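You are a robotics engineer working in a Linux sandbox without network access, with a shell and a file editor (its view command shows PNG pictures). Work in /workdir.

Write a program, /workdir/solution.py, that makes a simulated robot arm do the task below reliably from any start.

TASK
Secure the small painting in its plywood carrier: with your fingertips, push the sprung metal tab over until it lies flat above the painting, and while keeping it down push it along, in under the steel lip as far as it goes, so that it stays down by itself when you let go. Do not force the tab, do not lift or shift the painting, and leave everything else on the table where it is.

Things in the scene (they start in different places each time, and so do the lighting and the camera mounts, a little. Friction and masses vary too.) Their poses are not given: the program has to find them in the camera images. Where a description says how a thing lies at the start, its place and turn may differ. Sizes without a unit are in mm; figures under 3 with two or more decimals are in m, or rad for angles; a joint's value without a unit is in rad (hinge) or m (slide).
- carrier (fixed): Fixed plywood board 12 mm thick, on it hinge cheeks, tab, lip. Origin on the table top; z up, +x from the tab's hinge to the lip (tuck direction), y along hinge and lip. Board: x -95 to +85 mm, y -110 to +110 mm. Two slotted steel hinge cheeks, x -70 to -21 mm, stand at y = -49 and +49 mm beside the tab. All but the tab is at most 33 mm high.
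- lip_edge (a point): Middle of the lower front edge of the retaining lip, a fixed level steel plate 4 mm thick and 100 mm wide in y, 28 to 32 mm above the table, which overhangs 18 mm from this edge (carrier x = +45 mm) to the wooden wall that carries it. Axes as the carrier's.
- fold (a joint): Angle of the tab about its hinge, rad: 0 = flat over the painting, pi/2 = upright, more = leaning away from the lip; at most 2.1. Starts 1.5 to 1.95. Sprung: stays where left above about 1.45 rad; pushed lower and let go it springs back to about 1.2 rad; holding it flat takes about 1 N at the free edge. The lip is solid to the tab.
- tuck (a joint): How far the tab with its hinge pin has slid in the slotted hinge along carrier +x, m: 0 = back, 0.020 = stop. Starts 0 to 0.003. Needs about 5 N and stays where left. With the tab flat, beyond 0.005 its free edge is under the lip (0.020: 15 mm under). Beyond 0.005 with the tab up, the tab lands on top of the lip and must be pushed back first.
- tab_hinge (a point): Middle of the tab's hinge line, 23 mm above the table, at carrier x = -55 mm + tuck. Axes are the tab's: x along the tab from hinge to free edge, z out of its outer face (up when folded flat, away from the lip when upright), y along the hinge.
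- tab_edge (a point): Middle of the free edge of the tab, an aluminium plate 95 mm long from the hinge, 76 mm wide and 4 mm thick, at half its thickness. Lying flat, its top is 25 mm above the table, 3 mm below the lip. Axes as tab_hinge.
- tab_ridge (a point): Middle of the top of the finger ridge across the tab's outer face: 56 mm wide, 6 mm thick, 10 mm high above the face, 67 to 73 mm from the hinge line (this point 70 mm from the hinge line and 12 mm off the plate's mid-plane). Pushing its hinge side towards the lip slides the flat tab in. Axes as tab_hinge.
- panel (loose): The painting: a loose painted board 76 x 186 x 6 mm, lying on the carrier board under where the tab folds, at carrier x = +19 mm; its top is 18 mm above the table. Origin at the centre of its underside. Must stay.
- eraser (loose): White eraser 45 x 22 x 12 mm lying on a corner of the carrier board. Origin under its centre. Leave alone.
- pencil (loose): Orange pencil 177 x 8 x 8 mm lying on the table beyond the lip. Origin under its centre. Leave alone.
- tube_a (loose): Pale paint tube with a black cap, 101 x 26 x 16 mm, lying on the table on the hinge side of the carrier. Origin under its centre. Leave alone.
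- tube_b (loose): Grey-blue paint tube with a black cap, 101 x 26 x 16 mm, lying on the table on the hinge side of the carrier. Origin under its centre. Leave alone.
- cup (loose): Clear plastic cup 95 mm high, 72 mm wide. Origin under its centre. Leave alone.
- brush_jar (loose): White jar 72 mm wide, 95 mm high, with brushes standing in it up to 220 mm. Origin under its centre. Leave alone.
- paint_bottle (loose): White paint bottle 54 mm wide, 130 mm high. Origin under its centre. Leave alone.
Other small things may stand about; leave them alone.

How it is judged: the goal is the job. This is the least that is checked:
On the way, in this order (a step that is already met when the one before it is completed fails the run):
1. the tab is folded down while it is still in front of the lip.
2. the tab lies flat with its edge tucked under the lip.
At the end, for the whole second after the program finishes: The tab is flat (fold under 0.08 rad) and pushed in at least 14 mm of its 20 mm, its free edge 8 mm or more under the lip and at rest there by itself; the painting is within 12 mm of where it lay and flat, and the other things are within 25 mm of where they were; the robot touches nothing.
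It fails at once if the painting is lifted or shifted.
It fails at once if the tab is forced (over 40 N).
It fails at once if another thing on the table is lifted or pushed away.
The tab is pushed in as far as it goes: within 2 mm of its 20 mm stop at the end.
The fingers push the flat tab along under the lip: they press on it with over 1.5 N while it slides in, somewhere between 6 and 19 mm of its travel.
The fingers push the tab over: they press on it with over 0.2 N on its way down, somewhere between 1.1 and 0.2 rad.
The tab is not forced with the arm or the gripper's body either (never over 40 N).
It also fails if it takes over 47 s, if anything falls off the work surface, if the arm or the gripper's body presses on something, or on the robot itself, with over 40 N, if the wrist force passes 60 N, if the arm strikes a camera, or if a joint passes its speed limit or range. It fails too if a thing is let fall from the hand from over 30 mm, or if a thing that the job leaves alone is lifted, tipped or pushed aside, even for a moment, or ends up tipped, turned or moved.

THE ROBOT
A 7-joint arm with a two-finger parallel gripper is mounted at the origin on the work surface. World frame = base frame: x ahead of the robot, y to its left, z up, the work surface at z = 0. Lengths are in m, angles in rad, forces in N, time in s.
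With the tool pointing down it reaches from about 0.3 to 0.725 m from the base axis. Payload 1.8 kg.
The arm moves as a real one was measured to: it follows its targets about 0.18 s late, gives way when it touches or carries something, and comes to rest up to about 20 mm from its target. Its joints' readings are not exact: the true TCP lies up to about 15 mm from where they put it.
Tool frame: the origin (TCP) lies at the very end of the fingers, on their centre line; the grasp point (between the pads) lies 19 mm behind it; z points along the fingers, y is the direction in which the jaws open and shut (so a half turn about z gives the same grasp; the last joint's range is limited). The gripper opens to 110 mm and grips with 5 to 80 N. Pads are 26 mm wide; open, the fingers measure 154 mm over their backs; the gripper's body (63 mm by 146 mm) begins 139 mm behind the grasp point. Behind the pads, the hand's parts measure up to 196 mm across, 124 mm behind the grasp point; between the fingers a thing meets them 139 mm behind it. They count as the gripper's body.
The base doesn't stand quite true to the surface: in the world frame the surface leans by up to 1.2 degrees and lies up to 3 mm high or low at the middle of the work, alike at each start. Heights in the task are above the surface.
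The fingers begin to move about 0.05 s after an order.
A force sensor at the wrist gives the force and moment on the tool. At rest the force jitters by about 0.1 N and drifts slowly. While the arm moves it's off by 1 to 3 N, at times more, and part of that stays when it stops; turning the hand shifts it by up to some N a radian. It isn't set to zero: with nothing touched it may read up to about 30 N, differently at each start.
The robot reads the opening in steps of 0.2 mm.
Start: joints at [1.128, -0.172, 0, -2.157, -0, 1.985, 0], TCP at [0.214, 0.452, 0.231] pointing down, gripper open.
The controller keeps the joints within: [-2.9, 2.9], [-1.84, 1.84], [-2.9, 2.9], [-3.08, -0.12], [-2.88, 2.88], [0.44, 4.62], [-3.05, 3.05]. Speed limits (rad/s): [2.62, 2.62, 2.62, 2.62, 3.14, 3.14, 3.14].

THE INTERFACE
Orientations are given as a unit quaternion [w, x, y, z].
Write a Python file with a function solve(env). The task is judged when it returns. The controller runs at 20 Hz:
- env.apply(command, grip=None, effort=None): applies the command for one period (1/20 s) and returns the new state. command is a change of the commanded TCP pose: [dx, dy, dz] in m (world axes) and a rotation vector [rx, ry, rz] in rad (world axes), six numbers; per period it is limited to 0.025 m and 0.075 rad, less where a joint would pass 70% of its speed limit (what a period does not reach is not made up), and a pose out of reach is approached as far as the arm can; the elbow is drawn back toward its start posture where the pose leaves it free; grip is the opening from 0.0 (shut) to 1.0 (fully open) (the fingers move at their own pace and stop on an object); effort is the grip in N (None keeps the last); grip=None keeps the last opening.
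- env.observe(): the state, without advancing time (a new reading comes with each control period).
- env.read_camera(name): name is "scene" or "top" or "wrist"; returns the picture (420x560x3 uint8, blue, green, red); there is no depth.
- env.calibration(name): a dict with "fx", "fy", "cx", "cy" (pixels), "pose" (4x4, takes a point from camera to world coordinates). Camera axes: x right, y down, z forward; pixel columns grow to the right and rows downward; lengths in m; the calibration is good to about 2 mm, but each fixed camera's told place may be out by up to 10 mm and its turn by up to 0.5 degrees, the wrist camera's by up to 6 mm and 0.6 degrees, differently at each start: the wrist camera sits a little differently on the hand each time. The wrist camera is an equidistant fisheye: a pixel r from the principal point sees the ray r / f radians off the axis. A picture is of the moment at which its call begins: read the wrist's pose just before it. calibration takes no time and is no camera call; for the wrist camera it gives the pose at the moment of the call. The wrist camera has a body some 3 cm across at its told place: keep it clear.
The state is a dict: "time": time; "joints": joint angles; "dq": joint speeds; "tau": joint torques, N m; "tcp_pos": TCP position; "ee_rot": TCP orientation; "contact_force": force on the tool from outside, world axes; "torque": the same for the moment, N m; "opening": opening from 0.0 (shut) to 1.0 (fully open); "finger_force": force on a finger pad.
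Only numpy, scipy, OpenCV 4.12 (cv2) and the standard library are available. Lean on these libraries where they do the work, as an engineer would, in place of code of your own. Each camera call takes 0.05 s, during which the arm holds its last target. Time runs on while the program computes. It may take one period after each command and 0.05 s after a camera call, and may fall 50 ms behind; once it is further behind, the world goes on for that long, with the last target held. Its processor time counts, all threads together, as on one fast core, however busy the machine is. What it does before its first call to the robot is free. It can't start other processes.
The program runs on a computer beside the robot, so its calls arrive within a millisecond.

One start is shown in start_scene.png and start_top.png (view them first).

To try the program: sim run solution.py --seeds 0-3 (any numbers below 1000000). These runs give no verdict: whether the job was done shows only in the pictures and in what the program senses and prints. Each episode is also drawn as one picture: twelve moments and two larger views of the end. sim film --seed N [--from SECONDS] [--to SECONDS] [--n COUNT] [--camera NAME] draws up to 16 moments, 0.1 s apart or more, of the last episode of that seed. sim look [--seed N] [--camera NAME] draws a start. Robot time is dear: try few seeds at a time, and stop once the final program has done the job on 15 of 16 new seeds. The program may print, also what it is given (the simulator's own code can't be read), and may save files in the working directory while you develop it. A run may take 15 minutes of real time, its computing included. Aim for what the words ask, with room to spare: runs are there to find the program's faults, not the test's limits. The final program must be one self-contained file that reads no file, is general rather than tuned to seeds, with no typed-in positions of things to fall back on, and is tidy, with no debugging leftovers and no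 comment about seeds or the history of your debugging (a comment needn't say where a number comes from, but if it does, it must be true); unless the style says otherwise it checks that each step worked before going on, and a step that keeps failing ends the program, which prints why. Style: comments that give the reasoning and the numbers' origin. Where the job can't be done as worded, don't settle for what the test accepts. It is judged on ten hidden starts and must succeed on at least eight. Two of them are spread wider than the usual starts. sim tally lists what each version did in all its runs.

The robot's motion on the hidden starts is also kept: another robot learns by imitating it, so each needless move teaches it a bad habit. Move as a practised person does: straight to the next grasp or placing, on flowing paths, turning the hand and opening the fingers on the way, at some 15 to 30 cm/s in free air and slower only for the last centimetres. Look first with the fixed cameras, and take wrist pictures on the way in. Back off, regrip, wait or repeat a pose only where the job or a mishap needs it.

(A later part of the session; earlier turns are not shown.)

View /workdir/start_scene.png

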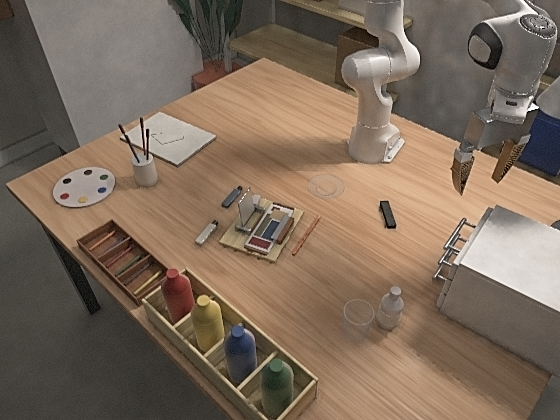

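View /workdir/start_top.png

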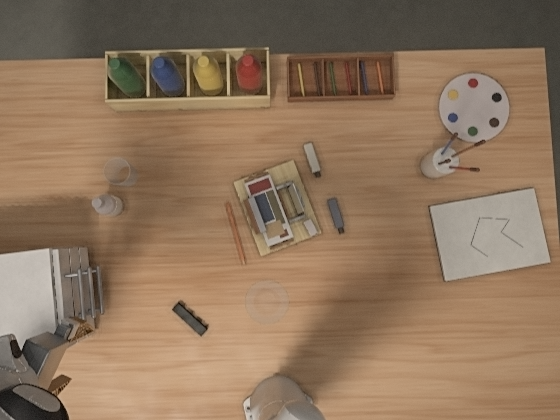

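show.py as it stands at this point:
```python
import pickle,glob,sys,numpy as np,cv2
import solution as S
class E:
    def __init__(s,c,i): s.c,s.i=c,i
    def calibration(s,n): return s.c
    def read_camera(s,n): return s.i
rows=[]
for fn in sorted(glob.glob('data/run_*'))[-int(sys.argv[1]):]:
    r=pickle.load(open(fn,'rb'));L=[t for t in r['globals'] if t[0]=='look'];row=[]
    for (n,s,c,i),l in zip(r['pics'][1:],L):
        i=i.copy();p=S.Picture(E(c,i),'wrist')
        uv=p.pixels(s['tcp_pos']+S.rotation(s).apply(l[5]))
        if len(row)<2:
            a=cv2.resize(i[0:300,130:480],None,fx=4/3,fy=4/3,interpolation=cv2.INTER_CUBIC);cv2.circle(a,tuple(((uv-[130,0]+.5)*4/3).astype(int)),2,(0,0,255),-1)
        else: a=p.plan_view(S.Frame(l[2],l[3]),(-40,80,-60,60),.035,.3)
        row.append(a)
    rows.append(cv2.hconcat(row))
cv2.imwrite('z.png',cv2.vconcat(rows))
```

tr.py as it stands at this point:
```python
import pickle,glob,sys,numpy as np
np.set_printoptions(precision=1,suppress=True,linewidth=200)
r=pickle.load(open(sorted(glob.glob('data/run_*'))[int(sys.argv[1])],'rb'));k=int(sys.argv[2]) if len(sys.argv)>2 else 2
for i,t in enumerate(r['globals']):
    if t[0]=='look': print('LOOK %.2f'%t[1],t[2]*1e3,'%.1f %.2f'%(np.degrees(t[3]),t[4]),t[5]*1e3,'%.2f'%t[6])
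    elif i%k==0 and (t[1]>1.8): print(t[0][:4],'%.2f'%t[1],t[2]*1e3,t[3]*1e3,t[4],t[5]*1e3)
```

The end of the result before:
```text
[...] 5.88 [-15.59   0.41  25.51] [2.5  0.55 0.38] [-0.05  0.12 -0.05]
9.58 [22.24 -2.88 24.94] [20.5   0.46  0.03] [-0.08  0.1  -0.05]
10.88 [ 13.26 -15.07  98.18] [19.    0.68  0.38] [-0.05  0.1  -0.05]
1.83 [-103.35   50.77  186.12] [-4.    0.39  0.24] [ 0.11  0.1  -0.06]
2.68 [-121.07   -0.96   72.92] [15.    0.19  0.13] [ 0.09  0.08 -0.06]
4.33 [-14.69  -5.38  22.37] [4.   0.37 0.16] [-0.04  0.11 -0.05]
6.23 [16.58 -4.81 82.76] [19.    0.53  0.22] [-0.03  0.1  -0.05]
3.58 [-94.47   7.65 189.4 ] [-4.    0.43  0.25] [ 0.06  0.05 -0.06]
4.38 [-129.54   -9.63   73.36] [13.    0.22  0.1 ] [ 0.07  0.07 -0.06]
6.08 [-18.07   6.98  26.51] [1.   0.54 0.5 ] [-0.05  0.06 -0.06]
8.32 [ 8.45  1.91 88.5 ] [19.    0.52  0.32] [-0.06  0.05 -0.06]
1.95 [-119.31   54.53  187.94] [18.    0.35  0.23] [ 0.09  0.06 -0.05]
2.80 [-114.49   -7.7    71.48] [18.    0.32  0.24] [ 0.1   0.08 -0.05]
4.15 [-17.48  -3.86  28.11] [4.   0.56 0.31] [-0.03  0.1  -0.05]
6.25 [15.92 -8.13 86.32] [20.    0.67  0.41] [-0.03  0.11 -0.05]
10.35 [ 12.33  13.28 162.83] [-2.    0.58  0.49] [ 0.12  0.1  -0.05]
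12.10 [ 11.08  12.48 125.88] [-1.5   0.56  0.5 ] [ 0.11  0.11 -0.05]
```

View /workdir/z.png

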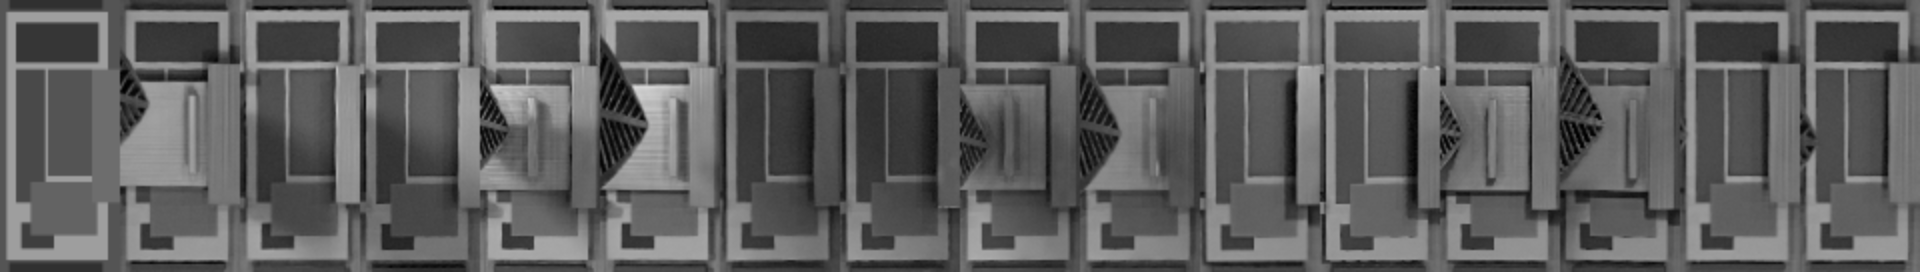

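```bash
cd /workdir; cat >> tv4.py <<'E'
print()
import scipy.ndimage as N
im=[]
for p,f,s in P:
    if blue(p,f,(22,38,-25,20))>0: continue
    step=.5;w=(4,46,-24,24)
    x=S.grid(w,step)[0][0]
    pr=np.log(np.median(p.plan_view(f,w,.035,step).mean(2),axis=0)+5)
    at=lambda a,b,c:np.mean([np.interp(c+d,x,pr) for d in np.arange(a,b+.1,.5)],0)
    c=np.arange(12,38.1,.25);mid=at(-2,2,c)
    resp=np.minimum(mid-at(-5,-3.5,c),mid-at(3.5,5,c));resp2=np.sqrt(np.maximum(mid-at(-5,-3.5,c),0)*np.maximum(mid-at(3.5,5,c),0))
    o=[]
    for q in (resp,resp2):
        k=q.argmax();o+=[c[k]-15,q[k],q[abs(c-c[k])>4].max()]
    print(np.array(o))
    a=np.full((200,420,3),255,np.uint8);cv2.polylines(a,[np.c_[(x-4)*10,60-(pr-pr.max())*150].astype(np.int32)],False,(0,0,0));cv2.line(a,(310,0),(310,200),(0,0,255));cv2.line(a,(110,0),(110,200),(0,0,255));im.append(a)
cv2.imwrite('z.png',cv2.vconcat([cv2.hconcat(im[i*3:i*3+3]) for i in range(3)]))
E
python3 tv4.py | tail -9
```

View /workdir/z.png

```text
[1.75 0.23 0.02 2.25 0.34 0.05]
[19.75  0.28  0.14 20.25  0.31  0.16]
[18.75  0.35 -0.   18.75  0.35  0.  ]
[4.25 0.24 0.02 4.25 0.25 0.03]
[19.25  0.1   0.01 19.75  0.23  0.03]
[1.75 0.33 0.03 1.25 0.38 0.06]
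[19.25  0.14  0.03 19.25  0.2   0.04]
[3.25 0.24 0.02 3.75 0.35 0.03]
[19.75  0.25  0.03 19.75  0.4   0.1 ]
```

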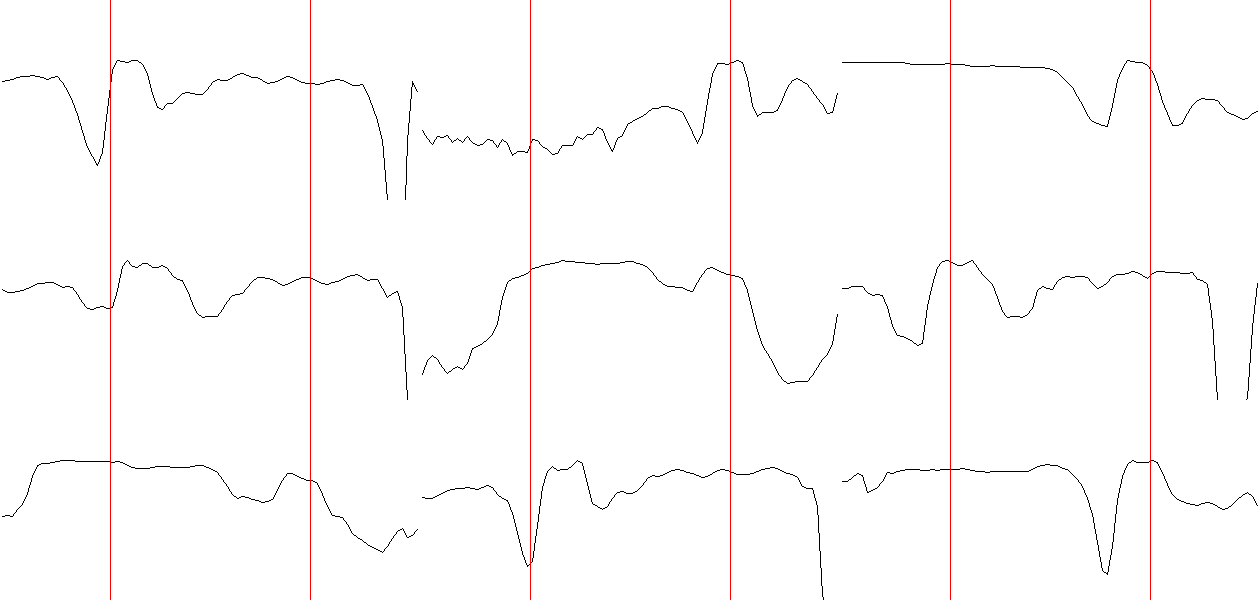

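```bash
cd /workdir; cp solution.py v2.py; cat > solution.py <<'E'
"""Fold the carrier's sprung tab over the painting and tuck it under the steel lip.

The hand works shut and pointing down, with its wrist camera on the lip side. In one
stroke it hooks down behind the tab and follows it round the hinge, the fingertips on the
tab's face just short of the ridge. When they feel the tab lie flat they keep it down,
push the ridge along until they feel the stop, and lift away.

The painting is the landmark: it is boxed in by battens with about 2 mm of play and has
far more contrast than the bare metal or the plywood. A fixed camera finds it. The wrist
camera then sees it and the fingertips in the same picture, which cancels most of the
error of the joint readings and of the camera's mount.

World coordinates are in m. Carrier coordinates are in mm, as the task gives them.
"""
import cv2
import numpy as np
from scipy.interpolate import BSpline
from scipy.spatial.transform import Rotation, Slerp

MM = 1e-3
PERIOD = 0.05  # s, the controller's 20 Hz
ATTEMPTS = 3   # at 10 to 12 s each, these fit into the 47 s allowed

# ---- The carrier, from the task's description (carrier coordinates, mm) ----
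HINGE_X, HINGE_Z = -55, 23
PAINTING_X, PAINTING_Z = 19, 18
FLAT_Z = 25                # top of the flat tab
RIDGE_X, RIDGE_Z = 15, 35  # middle of the ridge's top, with the tab flat and slid back
RIDGE_HALF = 3             # half the ridge's thickness
LIP_TUCK, FULL_TUCK = 5, 20  # travel at which the free edge meets the lip, and the stop

# The painting from above, measured in a wrist picture: (x0, x1, y0, y1) and BGR colour,
# painted in this order on a plywood ground.
PLYWOOD = (84, 112, 138)
ARTWORK = [
    ((-17, 53, -105, -95), (48, 66, 95)),    # batten
    ((-17, 53, 95, 105), (48, 66, 95)),      # batten
    ((-19, 57, -93, 93), (158, 167, 174)),   # white ground
    ((-12, 50, -85, -55), (54, 57, 113)),    # red
    ((12, 50, -50, 30), (84, 74, 67)),       # blue
    ((-12, 10, -50, 50), (73, 93, 101)),     # olive
    ((-8, 16.5, 65, 84.5), (62, 73, 108)),   # brick
    ((-1, 49, 34.5, 74.5), (99, 127, 150)),  # ochre
    ((45, 75, -50, 50), (109, 112, 116)),    # the lip
]
TEMPLATE_WINDOW = np.array([-24, 66, -102, 102])
COARSE, FINE = 6, 1.5  # mm per pixel for searching the table, and for the exact fit

# ---- The hand ----
# "The tip" is the leading corner of the shut fingers: half the 26 mm pad ahead of the TCP.
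TIP = np.array([13, 0, 0]) * MM

# ---- Forces, N. Each is a change of the wrist reading, since the sensor is not zeroed. ----
FLAT_FORCE = 2.5   # step on top of the spring's smooth 2 N that says the tab has landed
HOLD_FORCE = 5     # kept on top of the spring's, more than the sensor's 1 to 3 N error
STOP_FORCE = 10    # twice what sliding needs
JAM_FORCE = 18     # give up a push here, under half the 40 N that forces the tab
BUMP_FORCE = 15    # nothing on the way to the flat tab should resist like this


class StepFailed(Exception):
    """A step did not do what it should; the message says how."""


class Frame:
    """A level frame on the table. Converts between its own mm and the world's m."""

    def __init__(self, origin, yaw):
        self.origin = np.array(origin, float)
        self.yaw = yaw
        self.axes = Rotation.from_euler("z", yaw).as_matrix()

    def to_world(self, points):
        return self.origin + np.asarray(points) @ self.axes.T * MM

    def to_local(self, points):
        return (points - self.origin) @ self.axes / MM


def tool_rotation(state):
    return Rotation.from_quat(state["ee_rot"], scalar_first=True)


# ------------------------------------------------------------------------------ seeing

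def grid(window, step):
    """x and y of the pixel centres of a window (x0, x1, y0, y1)."""
    x0, x1, y0, y1 = window
    return np.meshgrid(np.arange(x0 + step / 2, x1, step), np.arange(y0 + step / 2, y1, step))


def draw_template(step):
    """The painting at `step` mm per pixel, drawn finer first so that edges are smooth."""
    fine = 0.5
    x, y = grid(TEMPLATE_WINDOW, fine)
    image = np.full(x.shape + (3,), PLYWOOD, np.uint8)
    for (x0, x1, y0, y1), colour in ARTWORK:
        image[(x0 < x) & (x < x1) & (y0 < y) & (y < y1)] = colour
    return cv2.resize(image, None, fx=fine / step, fy=fine / step, interpolation=cv2.INTER_AREA)


TEMPLATES = {step: draw_template(step) for step in (COARSE, FINE)}


class Picture:
    """An image with the calibration and the robot's state of the moment it was taken."""

    def __init__(self, env, camera):
        self.on_wrist = camera == "wrist"
        self.state = env.observe()
        calibration = env.calibration(camera)
        self.image = env.read_camera(camera)
        pose = np.asarray(calibration["pose"])
        self.axes, self.eye = pose[:3, :3], pose[:3, 3]
        self.focal = np.array([calibration["fx"], calibration["fy"]])
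        self.centre = np.array([calibration["cx"], calibration["cy"]])

    def pixels(self, points):
        """Project world points: a fisheye on the wrist, a pinhole otherwise."""
        p = (points - self.eye) @ self.axes
        r = np.hypot(p[..., 0], p[..., 1]) + 1e-12
        gain = np.arctan2(r, p[..., 2]) / r if self.on_wrist else 1 / p[..., 2]
        return p[..., :2] * gain[..., None] * self.focal + self.centre

    def plan_view(self, frame, window, height, step):
        """The level plane at `height` in `frame`, as if seen from straight above."""
        x, y = grid(window, step)
        pixels = self.pixels(frame.to_world(np.dstack([x, y, np.full_like(x, height)])))
        return cv2.remap(self.image, pixels.astype(np.float32), None, cv2.INTER_LINEAR)


def search_table(picture):
    """Rough frame of the carrier: the painting's best match at any place and turn."""
    middle = (0.51, 0, 0)  # of the arm's 0.3 to 0.725 m reach
    half = 510             # mm searched to either side of it
    table = picture.plan_view(Frame(middle, 0), (-half, half, -half, half), PAINTING_Z, COARSE / 2)
    table = cv2.resize(table, None, fx=0.5, fy=0.5, interpolation=cv2.INTER_AREA)
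    size = len(table)
    matches = []
    for degrees in range(0, 360, 10):
        turn = cv2.getRotationMatrix2D(((size - 1) / 2,) * 2, degrees, 1)
        turned = cv2.warpAffine(table, turn, (size, size), borderMode=cv2.BORDER_REPLICATE)
        scores = cv2.matchTemplate(turned, TEMPLATES[COARSE], cv2.TM_CCOEFF_NORMED)
        _, score, _, corner = cv2.minMaxLoc(scores)
        matches.append((score, np.radians(degrees), corner))
    _, yaw, corner = max(matches)
    x, y = np.array(corner) * COARSE - half - TEMPLATE_WINDOW[::2]
    return Frame(Frame(middle, yaw).to_world([x, y, 0]), yaw)


def fit_carrier(picture, guess):
    """Exact frame of the carrier near `guess`, or None if the painting is not seen there."""
    # The margin covers a fixed camera's error (about 20 mm) plus the arm's (15 mm).
    window = TEMPLATE_WINDOW + 42 * np.array([-1, 1, -1, 1])
    view = picture.plan_view(guess, window, PAINTING_Z, FINE)
    template = TEMPLATES[FINE]
    # Only the painting's two ends count: neither the lip nor the tab ever covers them.
    ends = (abs(grid(TEMPLATE_WINDOW, FINE)[1]) > 52).astype(np.uint8)
    column, row = cv2.minMaxLoc(cv2.matchTemplate(view, template, cv2.TM_CCOEFF_NORMED, mask=ends))[3]
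    try:
        # In the blue channel the white ground stands out from every patch and from wood.
        # Twelve iterations keep the fit within one control period.
        score, warp = cv2.findTransformECC(
            view[..., 0], template[..., 0], np.float32([[1, 0, -column], [0, 1, -row]]),
            cv2.MOTION_AFFINE, (cv2.TERM_CRITERIA_COUNT | cv2.TERM_CRITERIA_EPS, 12, 2e-4), ends, 5)
    except cv2.error:  # it did not converge
        return None
    warp = cv2.invertAffineTransform(warp)
    long_side = warp[:, 1]
    scale = np.linalg.norm(long_side)
    # The painting scores about 0.8 or more in shadow or glare, other things 0.65 or less.
    if score < 0.68 or abs(scale - 1) > 0.15:
        return None
    pixel = warp @ [*(((PAINTING_X, 0) - TEMPLATE_WINDOW[::2]) / FINE - 0.5), 1]
    middle = guess.to_world([*((pixel + 0.5) * FINE + window[::2]), PAINTING_Z])
    if picture.on_wrist:
        # From this close the painting's apparent length gives its distance as well.
        middle = picture.eye + (middle - picture.eye) / scale
    yaw = guess.yaw + np.arctan2(-long_side[0], long_side[1])
    return Frame(Frame(middle, yaw).to_world([-PAINTING_X, 0, -PAINTING_Z]), yaw)


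def find_carrier(env):
    """The carrier's frame from the first fixed camera that shows it."""
    for camera in ("top", "scene", "top"):
        picture = Picture(env, camera)
        carrier = fit_carrier(picture, search_table(picture))
        if carrier:
            return carrier
    raise StepFailed("the fixed cameras do not show the painting")


def find_tip(picture):
    """The tip in tool coordinates, as the wrist camera sees it; None if it is unclear."""
    rotation = tool_rotation(picture.state)
    expected = picture.state["tcp_pos"] + rotation.apply(TIP)
    pixel = picture.pixels(expected)
    u, v = np.round(pixel).astype(int)
    reach, half = 16, 20  # pixels: the mount's 6 mm and 0.6 degrees make up to 12
    size = reach + half
    patch = picture.image[v - size:v + size + 1, u - size:u + size + 1]
    blue, green, _ = cv2.split(cv2.GaussianBlur(patch.astype(np.float32), (0, 0), 0.8))
    # The fingers are a deeper yellow than the table. Clipping at about the levels of the
    # two keeps grey things and the fingers' dark slots from swaying the match.
    yellow = np.clip((green - blue) / (green + 8), 0.2, 0.42)
    # Shut, the fingers look like a wedge with the tip at its apex (slopes from a picture).
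    down, right = np.mgrid[-half:half + 1, -half:half + 1]
    wedge = np.clip(down - np.maximum(-0.75 * right, 0.55 * right) + 0.5, 0, 1).astype(np.float32)
    _, score, _, corner = cv2.minMaxLoc(cv2.matchTemplate(yellow, wedge, cv2.TM_CCOEFF_NORMED))
    if score < 0.5:
        return None
    angles = (np.array([u, v]) + corner - reach - pixel) / picture.focal
    shift = picture.axes[:, :2] @ angles * np.linalg.norm(expected - picture.eye)
    return TIP + rotation.inv().apply(shift)


def tab_is_down(picture, carrier):
    """Whether the tab hides the painting's blue patch in front of the lip."""
    def blueness(window):
        blue, _, red = picture.plan_view(carrier, window, PAINTING_Z, 1).mean(axis=(0, 1))
        return (blue - red) / (blue + red + 1)

    # Judged against blue and white parts that the tab never covers, so any light will do.
    blue_strip, white_corner = blueness((22, 38, -49, -43)), blueness((22, 48, 79, 90))
    return blueness((22, 38, -25, 20)) < (blue_strip + white_corner) / 2


def read_tuck(picture, carrier):
    """How far the flat tab has slid (mm, good to about 1.5); None if the ridge is unclear."""
    window, step = (4, 46, -24, 24), 0.5
    x = grid(window, step)[0][0]
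    grey = picture.plan_view(carrier, window, RIDGE_Z, step).mean(axis=2)
    profile = np.log(np.median(grey, axis=0) + 5)
    tucks = np.arange(-3, FULL_TUCK + 3, 0.25)

    def band(start, stop):
        offsets = np.linspace(start, stop, 7)[:, None]
        return np.interp(RIDGE_X + tucks + offsets, x, profile).mean(axis=0)

    # The ridge's 6 mm top is a light band with shade on both sides. The lip and the
    # fingers make one-sided edges, which the product ignores.
    top = band(-2, 2)
    contrast = np.sqrt(np.maximum(top - band(-5, -3.5), 0) * np.maximum(top - band(3.5, 5), 0))
    return tucks[contrast.argmax()] if contrast.max() > 0.12 else None


# ------------------------------------------------------------------------------ moving

class Arm:
    """Steers the TCP to absolute goals, shutting the hand and turning it on the way."""

    LAG = 0.18        # s, from the robot's description
    TURN_TIME = 1.8   # s, about the shortest way over to the carrier
    TRIM_GAIN = 0.12  # per period: settles in about 0.4 s, twice the lag, so it is stable

    def __init__(self, env, heading):
        self.env = env
        self.state = env.observe()
        self.start_time = self.state["time"]
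        self.target = np.array(self.state["tcp_pos"])
        self.target_rotation = tool_rotation(self.state)
        self.turn = Slerp([0, 1], Rotation.concatenate([self.target_rotation, heading]))
        self.trim = np.zeros(3)
        self.states = [self.state]
        self.goals = [self.target.copy()]

    def step(self, goal, trimming):
        """Command one period. `trimming` is for free air: in contact it would wind up."""
        now = self.state["time"]
        if trimming:
            # Left alone the arm is up to 20 mm off its target. Compare where it is with
            # where it was sent one lag ago and move the target by a share of the error.
            times = [state["time"] for state in self.states[-8:]]
            due = [np.interp(now - self.LAG, times, axis) for axis in np.transpose(self.goals[-8:])]
            error = due - self.state["tcp_pos"]
            self.trim = np.clip(self.trim + self.TRIM_GAIN * error, -25 * MM, 25 * MM)
        share = min((now - self.start_time) / self.TURN_TIME, 1)
        rotation = self.turn(share * share * (3 - 2 * share))
        # Inside the controller's 25 mm and 0.075 rad, so that its target equals this one.
        move = capped(goal + self.trim - self.target, 24.5 * MM)
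        turn = capped((rotation * self.target_rotation.inv()).as_rotvec(), 0.07)
        self.state = self.env.apply([*move, *turn], grip=0.0, effort=30)
        self.target += move
        self.target_rotation = Rotation.from_rotvec(turn) * self.target_rotation
        self.states.append(self.state)
        self.goals.append(goal)

    def moved(self, periods):
        """The TCP's displacement over the last few periods, mm along the world's axes."""
        return (self.state["tcp_pos"] - self.states[-1 - periods]["tcp_pos"]) / MM


def capped(vector, length):
    return vector * min(1, length / (np.linalg.norm(vector) + 1e-12))


class Path:
    """A timed cubic B-spline. Its control points are rows of x, y, z (mm) and speed (mm/s)."""

    ACCELERATION = 600  # mm/s^2: up to cruising speed in about half a second

    def __init__(self, rows, from_rest=True):
        spans = len(rows) - 3
        knots = np.clip(np.arange(-3, spans + 4), 0, spans)
        u = np.linspace(0, spans, 40 * spans)
        samples = BSpline(knots, np.array(rows, float), 3)(u)
        self.points, speeds = samples[:, :3], samples[1:, 3]
        steps = np.linalg.norm(np.diff(self.points, axis=0), axis=1) + 1e-9
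        if from_rest:
            speeds = np.minimum(speeds, np.sqrt(2 * self.ACCELERATION * np.cumsum(steps)))
        self.times = np.r_[0, np.cumsum(steps / speeds)]
        # The curve passes each row at the mean of that row's three inner knots.
        self.row_times = np.interp(np.convolve(knots[1:-1], np.ones(3) / 3, "valid"), u, self.times)
        self.clock = 0

    def advance(self, seconds):
        self.clock += seconds
        return np.array([np.interp(self.clock, self.times, axis) for axis in self.points.T])


def on_tab(fold, radius):
    """The point `radius` mm from the hinge on the tab's outer face, at this fold angle."""
    c, s, face = np.cos(fold), np.sin(fold), FLAT_Z - HINGE_Z
    return HINGE_X + radius * c - face * s, 0, HINGE_Z + radius * s + face * c


# Down behind the tab. At its greatest starting lean (1.95 rad) it reaches back to x = -93,
# which leaves 25 mm or more. At z = 75 the tip passes under the ridge of the upright tab.
HOOK = [(-124, 0, 185, 190), (-122, 0, 115, 170), (-115, 0, 75, 140),
        (-75, 0, 75, 130), (-45, 0, 75, 120)]
# Round the hinge, 13 to 17 mm short of the ridge: caught on it, the tip would slide the
# tab forward early and land it on the lip. The radius shrinks so that the tip's friction
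# draws the tab back, if anything. The spring takes only about 2 N here.
ARC = [(*on_tab(fold, radius), speed) for fold, radius, speed in
       [(1.0, 54, 110), (0.75, 52, 100), (0.5, 51, 70), (0.25, 50, 40)]]
# On through the flat position until the tab is felt. The arm is about 2 N/mm stiff
# downward, so at 25 mm/s the force rises under 3 N per period.
PRESS = [(HINGE_X + 50, 0, z, 25) for z in (FLAT_Z, FLAT_Z - 10, FLAT_Z - 28)]


# ----------------------------------------------------------------------------- the job

class Job:
    """The steps of the task. All goals are for the tip, in carrier coordinates."""

    def __init__(self, env):
        self.env = env
        self.carrier = find_carrier(env)
        # Fingers down, tool x towards the lip. The hand's narrow side then faces whatever
        # stands behind the tab, and the camera has the painting in view all the way.
        self.heading = Rotation.from_euler("xz", [np.pi, self.carrier.yaw])
        self.arm = Arm(env, self.heading)
        self.tip_offset = TIP
        self.goal = self.goal_for(self.arm.target)
        self.correction = np.zeros(3)  # of the latest picture, still to be blended in
        self.force_zero = self.arm.state["contact_force"]

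    def goal_for(self, tcp):
        return self.carrier.to_local(tcp + self.heading.apply(self.tip_offset))

    def tip(self):
        state = self.arm.state
        return self.carrier.to_local(state["tcp_pos"] + tool_rotation(state).apply(self.tip_offset))

    def force(self):
        """Force on the tool along the carrier's axes, relative to `force_zero`."""
        return (self.arm.state["contact_force"] - self.force_zero) @ self.carrier.axes

    def step(self, goal, trimming=False):
        self.goal = goal
        self.arm.step(self.carrier.to_world(goal) - self.heading.apply(self.tip_offset), trimming)

    def follow(self, path, to_row=-1, until=None, free=True):
        """Go on along `path` as far as a row. Returns True if `until()` ended it sooner.

        `free` says that nothing firm should be met, so a hard contact is a failure.
        """
        while path.clock < path.row_times[to_row]:
            # Make up the period that a picture took, so that the hand keeps its pace.
            held = min(self.env.observe()["time"] - self.arm.state["time"], PERIOD)
            self.correction *= 0.75
            goal = path.advance(PERIOD + held) + self.correction
            self.step(goal, trimming=free and goal[2] > FLAT_Z + 7)
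            if until and until():
                return True
            if free and np.linalg.norm(self.force()) > BUMP_FORCE:
                raise StepFailed("the hand met something unexpected")
        return False

    def look(self, at_tip=False):
        """Refit the carrier, and the tip if asked, from a wrist picture, which is returned."""
        for _ in range(ATTEMPTS):
            picture = Picture(self.env, "wrist")
            carrier = fit_carrier(picture, self.carrier)
            if carrier:
                break
        else:
            raise StepFailed("the wrist camera does not show the painting")
        self.carrier = carrier
        # If the tip is unclear, the calibration's own is good to 8 mm, which ARC allows.
        if at_tip and (tip := find_tip(picture)) is not None:
            self.tip_offset = tip
        # The hand's goal stays the same point in the world, so it does not jerk.
        goal = self.goal_for(self.arm.goals[-1])
        self.correction += goal - self.goal
        self.goal = goal
        return picture

    def fold(self):
        """Go straight over to the tab, hook down behind it and push it flat."""
        # At this height the tip clears the tab (118 mm) and the paint bottle (130 mm).
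        above = np.array([HOOK[0][0], 0, 195])
        way = above - self.goal
        lead_in = [(*self.goal, 280), (*(above - capped(0.6 * way, 200)), 280),
                   (*(above - capped(0.3 * way, 60)), 240)]
        path = Path(lead_in + HOOK + ARC + PRESS)
        # One picture before going down, to be sure of missing the tab, and one as the
        # stroke begins, since the error of the joint readings changes with the posture.
        for row in (len(lead_in), len(lead_in) + 3):
            self.follow(path, to_row=row)
            self.look(at_tip=True)
        tuck = read_tuck(self.press_flat(path), self.carrier)
        if tuck is not None and tuck > LIP_TUCK + 1.5:
            raise StepFailed(f"the tab came down on the lip, {tuck:.0f} mm forward")

    def press_again(self):
        """Put the tip back behind the ridge of a tab that is only partly under the lip."""
        x = PRESS[0][0]
        self.press_flat(Path([(*self.goal, 150), (x, 0, 80, 150), (x, 0, 45, 60)] + PRESS))

    def press_flat(self, path):
        """Follow `path` until the tab is felt to lie flat. Returns a picture of it."""
        def recent_force():
            return np.median([state["contact_force"] for state in self.arm.states[-12:-2]], axis=0)

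        def landed():
            # The last half second is the baseline, so the spring and the sensor's drift
            # drop out. The tip must also have slowed to half its 1.25 mm per period.
            rise = self.arm.state["contact_force"][2] - recent_force()[2]
            return self.tip()[2] < RIDGE_Z + 5 and rise > FLAT_FORCE and self.arm.moved(1)[2] > -0.6

        if not self.follow(path, until=landed):
            raise StepFailed("the fingertips did not feel the tab lie flat")
        self.force_zero = recent_force()
        picture = self.look()
        # The camera's mount leaves up to 6 mm of doubt in height; the ridge is 10 mm high.
        height = self.tip()[2] - FLAT_Z
        if abs(height) > 9:
            raise StepFailed(f"the fingertips stopped {height:+.0f} mm from the flat tab's face")
        return picture

    def tuck(self):
        """Keep the tab down and push its ridge along until it stops."""
        at_stop = RIDGE_X - RIDGE_HALF + FULL_TUCK
        # The arm gives about 3 mm per N sideways, so the goal runs well ahead of the tip:
        # some 35 mm of travel and 35 mm of give. The first few periods take up the give
        # quickly; then 50 mm/s keeps the knock at the stop to a few N.
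        for speed in [90] * 3 + [50] * 50:
            lift = np.clip(0.12 * (self.force()[2] - HOLD_FORCE), -1, 1)  # mm, a quarter of the error
            self.step(self.goal + (speed * PERIOD, 0, lift))
            push, short = -self.force()[0], at_stop - self.tip()[0]
            stalled = np.linalg.norm(self.arm.moved(3)) < 1
            # Against the lip's edge it would stall 15 mm short; 7 mm tells the two apart.
            if push > STOP_FORCE and stalled and abs(short) < 7:
                return
            if push > JAM_FORCE or short < -10:
                break
        raise StepFailed(f"the push ended {-short:+.0f} mm from the stop with {push:.0f} N")

    def let_go(self):
        """Ease off the push and rise clear, never dragging the tab back."""
        x, y, z = self.goal_for(self.arm.state["tcp_pos"])
        # The trim belongs to the way in and would pull the rising hand aside.
        self.goal = self.goal_for(self.arm.target)
        self.arm.trim[:] = self.correction[:] = 0
        # Still leaning 8 mm forward as the pressure comes off, then up by the tab's length,
        # so that a tab that is not caught is free to spring up and show it.
        path = Path([(*self.goal, 200), (x + 8, y, z, 150), (x + 2, y, z + 15, 120),
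                     (x, y, z + 45, 200), (x - 10, y, z + 80, 200), (x - 15, y, z + 95, 60)],
                    from_rest=False)
        self.follow(path, free=False)
        for _ in range(round(Arm.LAG / PERIOD)):  # the arm catches up with its goal
            self.step(self.goal)
        self.force_zero = self.arm.state["contact_force"]

    def push_back(self):
        """Slide a sprung-up tab back in its slots, so that it can come down before the lip."""
        # Down on the lip side, then against the inner face 30 mm above the hinge: the tab
        # leans back to its limit and then slides. The path allows for the arm's give.
        x, y, z = self.goal
        path = Path([(x, y, z, 150), (x, y, 150, 150), (50, 0, 150, 150), (50, 0, 53, 120),
                     (10, 0, 53, 100), (-25, 0, 53, 60), (-95, 0, 53, 50)])
        self.follow(path, to_row=4)
        pushed_home = self.follow(path, until=lambda: self.force()[0] > STOP_FORCE, free=False)
        x, y, z = self.goal_for(self.arm.state["tcp_pos"])
        self.follow(Path([(*self.goal, 200), (x + 5, y, z, 150), (x + 15, y, z + 40, 200),
                          (x + 15, y, 170, 200)], from_rest=False), free=False)
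        if not pushed_home:
            raise StepFailed("the tab could not be pushed back")

    def secure(self):
        """Do the job, check it by eye, and take up a failed try from where the tab is."""
        steps = [self.fold, self.tuck]
        for attempt in range(1, ATTEMPTS + 1):
            problem = None
            try:
                for step in steps:
                    step()
            except StepFailed as failure:
                problem = str(failure)
            self.let_go()
            picture = self.look()
            if tab_is_down(picture, self.carrier):
                tuck = read_tuck(picture, self.carrier)
                # The stop was felt, so the reading has only to agree within its own error.
                if not problem and (tuck is None or tuck > FULL_TUCK - 3):
                    print("The tab is pushed in to its stop and stays under the lip.")
                    return
                problem = problem or f"the tab is only {tuck:.0f} mm in"
                steps = [self.press_again, self.tuck]
            else:
                problem = problem or "the tab sprang up again"
                steps = [self.push_back, self.fold, self.tuck]
            print(f"Try {attempt} failed: {problem}.")
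        raise StepFailed(f"{problem}, after {ATTEMPTS} tries")


def solve(env):
    try:
        Job(env).secure()
    except StepFailed as failure:
        print(f"Stopped: {failure}.")
E
cat > hooks.txt <<'E'

TRACE = []
def _hook():
    import sys
    st, lk, rt, ft = Job.step, Job.look, read_tuck, find_tip
    def step(self, goal, trimming=False):
        st(self, goal, trimming)
        f = sys._getframe(1)
        while f.f_back.f_code.co_name != 'secure': f = f.f_back
        TRACE.append((f.f_code.co_name, self.arm.state['time'], goal * MM, self.tip() * MM, self.force(), self.arm.trim @ self.carrier.axes))
    def look(self, at_tip=False):
        p = lk(self, at_tip)
        TRACE.append(('look', p.state['time'], self.carrier.origin, self.carrier.yaw, 0, self.tip_offset, 0))
        return p
    def rt2(p, c):
        v = rt(p, c); print('tuck read', v); return v
    def ft2(p):
        v = ft(p)
        if v is None: print('tip unclear')
        return v
    Job.step, Job.look = step, look
    globals().update(read_tuck=rt2, find_tip=ft2)
_hook()
E
cat solution.py hooks.txt wrap.txt > dev.py; sim run dev.py --seeds 31,6,112
cat > summ.py <<'E'
import pickle,glob,sys,numpy as np
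np.set_printoptions(precision=1,suppress=True,linewidth=220)
for fn in sorted(glob.glob('data/run_*'))[-int(sys.argv[1]):]:
    T=pickle.load(open(fn,'rb'))['globals'];L=[t for t in T if t[0]=='look']
    F=np.array([t[3] for t in T if t[0]=='fold'])*1e3;K=[t for t in T if t[0]=='tuck'];G=[t for t in T if t[0]=='let_go']
    hook=F[:F[:,0].argmin()+8];a=hook[np.argmin(abs(hook[:,2]-112))]
    over=F[(abs(F[:,1])<60)&(F[:,0]>-95)&(np.arange(len(F))<F[:,0].argmin())]
    arc=F[F[:,0].argmin():];arc=arc[arc[:,0]>-30];r=np.hypot(arc[:,0]+55,arc[:,2]-23)
    print(L[0][2][:2]*1e3,'yaw %.0f'%np.degrees(L[0][3]),'tipoff',L[1][5]*1e3,'hookx %.0f'%a[0],'overz %.0f'%(over[:,2].min() if len(over) else 0),'r %.0f-%.0f'%(r.min(),r.max()),'flat',K[0][3]*1e3,'stop',K[-1][3]*1e3,'Fz %.1f-%.1f'%(min(t[4][2] for t in K),max(t[4][2] for t in K)),'Fx %.1f'%K[-1][4][0],'back %.1f'%max(t[4][0] for t in G if t[3][2]<.036),'tT %.1f'%(K[-1][1]-K[0][1]))
E
python3 summ.py 3
```

```text
seed 31: ran (9.95 s, 0.1 s of it while the program computed)
  peaks (forces smoothed over 0.04 s; joint_speed as a share of its limit): {'wrist_N': 12.82, 'joint_speed': 0.3}
  printed:
    tuck read 3.0
    tuck read 20.0
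    The tab is pushed in to its stop and stays under the lip.
seed 6: ran (8.46 s, 0.11 s of it while the program computed)
  peaks (forces smoothed over 0.04 s; joint_speed as a share of its limit): {'wrist_N': 16.79, 'joint_speed': 0.25}
  printed:
    tuck read -0.25
    tuck read 18.5
    The tab is pushed in to its stop and stays under the lip.
seed 112: ran (8.0 s, 0.1 s of it while the program computed)
  peaks (forces smoothed over 0.04 s; joint_speed as a share of its limit): {'wrist_N': 13.66, 'joint_speed': 0.17}
  printed:
    tuck read 3.25
    tuck read 20.25
    The tab is pushed in to its stop and stays under the lip.
seed 6 drawn, picture: /workdir/pics/film_9_6.png
seed 31 drawn, picture: /workdir/pics/film_9_31.png
seed 112 drawn, picture: /workdir/pics/film_9_112.png
3 run
[457.7  27. ] yaw 82 tipoff [12.8  1.2 -0. ] hookx -122 overz 195 r 51-57 flat [-6.5 -0.5 22.8] stop [33.  -0.4 22.4] Fz 3.4-8.4 Fx -12.0 back -1.0 tT 1.2
[ 579.8 -261.7] yaw 88 tipoff [17.6  4.   1.1] hookx -118 overz 180 r 56-58 flat [-1.4  6.9 25.6] stop [35.7  1.9 25.2] Fz 4.5-7.7 Fx -10.5 back -0.7 tT 1.4
[639. 216.] yaw 59 tipoff [15.5  2.6  0.6] hookx -116 overz 0 r 51-56 flat [-2.9  0.3 24.7] stop [34.7 -0.9 24.2] Fz 4.1-6.7 Fx -10.2 back -2.8 tT 1.2
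```

```bash
cd /workdir; python3 show.py 3; sed -i 's/t\[1\]>1.8/t[1]>float(sys.argv[3]) if len(sys.argv)>3 else True/' tr.py; python3 tr.py -3 1 4.5
```

View /workdir/z.png

View /workdir/pics/film_9_31.png

```text
LOOK 2.46 [457.7  27.    4.4] 81.9 0.00 [12.8  1.9 -0. ] 0.00
LOOK 3.31 [454.5  31.9   2.7] 82.3 0.00 [12.8  1.2 -0. ] 0.00
fold 4.51 [-5.6 -0.  26.9] [-4.8 -0.1 33.1] [0.3 0.4 1.9] [ 0.9 -1.3 -4.7]
fold 4.56 [-5.4 -0.  25.5] [-4.4 -0.1 31.4] [0.5 0.5 1.8] [ 0.9 -1.3 -4.7]
fold 4.61 [-5.3 -0.  24.1] [-4.  -0.2 29.8] [0.3 0.4 2. ] [ 0.9 -1.3 -4.7]
fold 4.66 [-5.2 -0.  22.8] [-3.8 -0.2 28.4] [0.3 0.7 2.1] [ 0.9 -1.3 -4.7]
fold 4.71 [-5.2 -0.  21.5] [-3.7 -0.2 27.1] [0.5 0.7 2.4] [ 0.9 -1.3 -4.7]
fold 4.76 [-5.1 -0.  20.2] [-3.5 -0.3 26. ] [0.1 0.9 5.1] [ 0.9 -1.3 -4.7]
fold 4.81 [-5.1 -0.  18.9] [-3.5 -0.5 25.6] [-0.6  2.3  8.8] [ 0.9 -1.3 -4.7]
LOOK 4.81 [454.9  34.8   5.4] 82.0 0.00 [12.8  1.2 -0. ] 0.00
tuck 4.91 [-3.6  0.  16.3] [-6.5 -0.5 22.8] [-0.6  2.   7.2] [ 0.9 -1.3 -4.7]
tuck 4.96 [ 0.9  0.  16.6] [-6.4 -0.5 22.8] [-1.3  1.9  7.2] [ 0.9 -1.3 -4.7]
tuck 5.01 [ 5.4  0.  16.9] [-6.2 -0.4 22.8] [-3.3  1.4  7.2] [ 0.9 -1.3 -4.7]
tuck 5.06 [ 7.9  0.  17.1] [-5.6 -0.4 22.8] [-5.  1.  7.] [ 0.9 -1.3 -4.7]
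tuck 5.11 [10.4  0.  17.4] [-4.9 -0.5 22.9] [-5.6  0.2  5.9] [ 0.9 -1.3 -4.7]
tuck 5.16 [12.9  0.  17.5] [-3.6 -0.6 23. ] [-5.1  0.1  5.2] [ 0.9 -1.3 -4.7]
tuck 5.21 [15.4  0.  17.5] [-1.8 -0.7 23.1] [-4.8  0.1  4.3] [ 0.9 -1.3 -4.7]
tuck 5.26 [17.9  0.  17.4] [ 0.7 -0.6 23.2] [-4.1 -0.2  3.4] [ 0.9 -1.3 -4.7]
tuck 5.31 [20.4  0.  17.2] [ 3.7 -0.5 23.1] [-3.8 -0.4  3.6] [ 0.9 -1.3 -4.7]
tuck 5.36 [22.9  0.  17.1] [ 6.8 -0.3 23.1] [-3.7 -0.8  3.7] [ 0.9 -1.3 -4.7]
tuck 5.41 [25.4  0.  16.9] [ 9.9 -0.  23. ] [-3.9 -0.7  4.3] [ 0.9 -1.3 -4.7]
tuck 5.46 [27.9  0.  16.8] [12.7  0.3 22.9] [-4.8 -0.7  4.9] [ 0.9 -1.3 -4.7]
tuck 5.51 [30.4  0.  16.8] [15.   0.4 22.9] [-5.5 -1.   5.4] [ 0.9 -1.3 -4.7]
tuck 5.56 [32.9  0.  16.9] [16.8  0.3 22.9] [-6.2 -0.9  5.4] [ 0.9 -1.3 -4.7]
tuck 5.61 [35.4  0.  16.9] [18.3  0.3 22.9] [-5.9 -0.7  5.2] [ 0.9 -1.3 -4.7]
tuck 5.66 [37.9  0.  16.9] [19.9  0.2 22.9] [-5.9 -1.1  5. ] [ 0.9 -1.3 -4.7]
tuck 5.71 [40.4  0.  16.9] [21.6  0.2 22.9] [-5.9 -0.6  5. ] [ 0.9 -1.3 -4.7]
tuck 5.76 [42.9  0.  16.9] [23.6  0.2 22.9] [-5.9  0.2  5.2] [ 0.9 -1.3 -4.7]
tuck 5.81 [45.4  0.  16.9] [25.8  0.2 23. ] [-6.3 -0.   5.3] [ 0.9 -1.3 -4.7]
tuck 5.86 [47.9  0.  17. ] [28.2  0.1 23. ] [-6.  -0.3  4.8] [ 0.9 -1.3 -4.7]
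tuck 5.91 [50.4  0.  17. ] [30.7  0.1 23. ] [-5.9 -0.5  5.1] [ 0.9 -1.3 -4.7]
tuck 5.96 [52.9  0.  17. ] [33.   0.1 23. ] [-14.2  -0.5   5.5] [ 0.9 -1.3 -4.7]
tuck 6.01 [55.4  0.  17. ] [32.7  0.1 22.4] [-8.1 -0.   7.1] [ 0.9 -1.3 -4.7]
tuck 6.06 [57.9  0.  17.3] [33.  -0.4 22.5] [-12.8   1.3   7.7] [ 0.9 -1.3 -4.7]
tuck 6.11 [60.4  0.  17.6] [33.  -0.4 22.4] [-12.    1.4   8.4] [ 0.9 -1.3 -4.7]
let_ 6.16 [53.  -1.  17.2] [33.1 -0.3 22.4] [-14.4   1.2   8.2] [0. 0. 0.]
let_ 6.21 [46.  -0.7 21.9] [33.  -0.4 22.4] [-13.1   1.3   8.3] [0. 0. 0.]
let_ 6.26 [40.7 -0.6 27.4] [32.7 -0.5 22.5] [-8.4  1.8  7.6] [0. 0. 0.]
let_ 6.31 [37.4 -0.5 33.7] [32.5 -0.5 22.8] [-6.4  1.6  5.5] [0. 0. 0.]
let_ 6.36 [35.8 -0.5 40.5] [32.3 -0.4 23.5] [-3.9  0.8  2. ] [0. 0. 0.]
let_ 6.41 [34.6 -0.5 47.7] [32.  -0.2 24.4] [-2.5  0.1 -1.9] [0. 0. 0.]
let_ 6.46 [33.5 -0.5 55.6] [31.8 -0.2 25.9] [-3.5 -0.5 -2.9] [0. 0. 0.]
let_ 6.51 [32.1 -0.5 64.1] [31.4 -0.  28.3] [-1.   0.  -3.6] [0. 0. 0.]
let_ 6.56 [30.3 -0.5 73.2] [31.5  0.2 32.2] [-2.5  0.1 -3.8] [0. 0. 0.]
let_ 6.61 [28.2 -0.5 82.5] [31.5  0.3 37.5] [-1.4 -0.  -3.7] [0. 0. 0.]
let_ 6.66 [25.8 -0.5 91.6] [31.9  0.1 44.6] [-0.5  0.5 -3.1] [0. 0. 0.]
let_ 6.71 [ 23.4  -0.5 100. ] [32.2 -0.4 53.2] [ 0.4  0.  -2.8] [0. 0. 0.]
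let_ 6.76 [ 21.3  -0.5 107.1] [32.2 -0.9 62.9] [ 0.1 -0.7 -3. ] [0. 0. 0.]
let_ 6.81 [ 19.6  -0.5 112.5] [31.6 -1.4 73.1] [-0.1 -1.2 -0.5] [0. 0. 0.]
let_ 6.86 [ 18.3  -0.5 116.3] [30.5 -1.9 83.4] [-0.5 -0.9 -1. ] [0. 0. 0.]
let_ 6.91 [ 17.9  -0.5 117.4] [29.2 -2.3 93. ] [-1.3 -0.4 -1.4] [0. 0. 0.]
let_ 6.96 [ 17.9  -0.5 117.4] [ 27.6  -2.5 101.4] [-0.6 -0.3  0.4] [0. 0. 0.]
let_ 7.01 [ 17.9  -0.5 117.4] [ 26.1  -2.7 108. ] [-0.7  0.3 -0.1] [0. 0. 0.]
let_ 7.06 [ 17.9  -0.5 117.4] [ 25.   -2.7 112.6] [-0.8  0.2  0.1] [0. 0. 0.]
let_ 7.11 [ 17.9  -0.5 117.4] [ 24.3  -2.6 115.3] [-0.8  0.5 -0.4] [0. 0. 0.]
LOOK 7.11 [456.4  31.1   5.7] 81.8 0.00 [12.8  1.2 -0. ] 0.00
Traceback (most recent call last):
  File "/workdir/show.py", line 11, in <module>
    i=i.copy();p=S.Picture(E(c,i),'wrist')
                 ~~~~~~~~~^^^^^^^^^^^^^^^^
  File "/workdir/solution.py", line 110, in __init__
    self.state = env.observe()
                 ^^^^^^^^^^^
AttributeError: 'E' object has no attribute 'observe'
```

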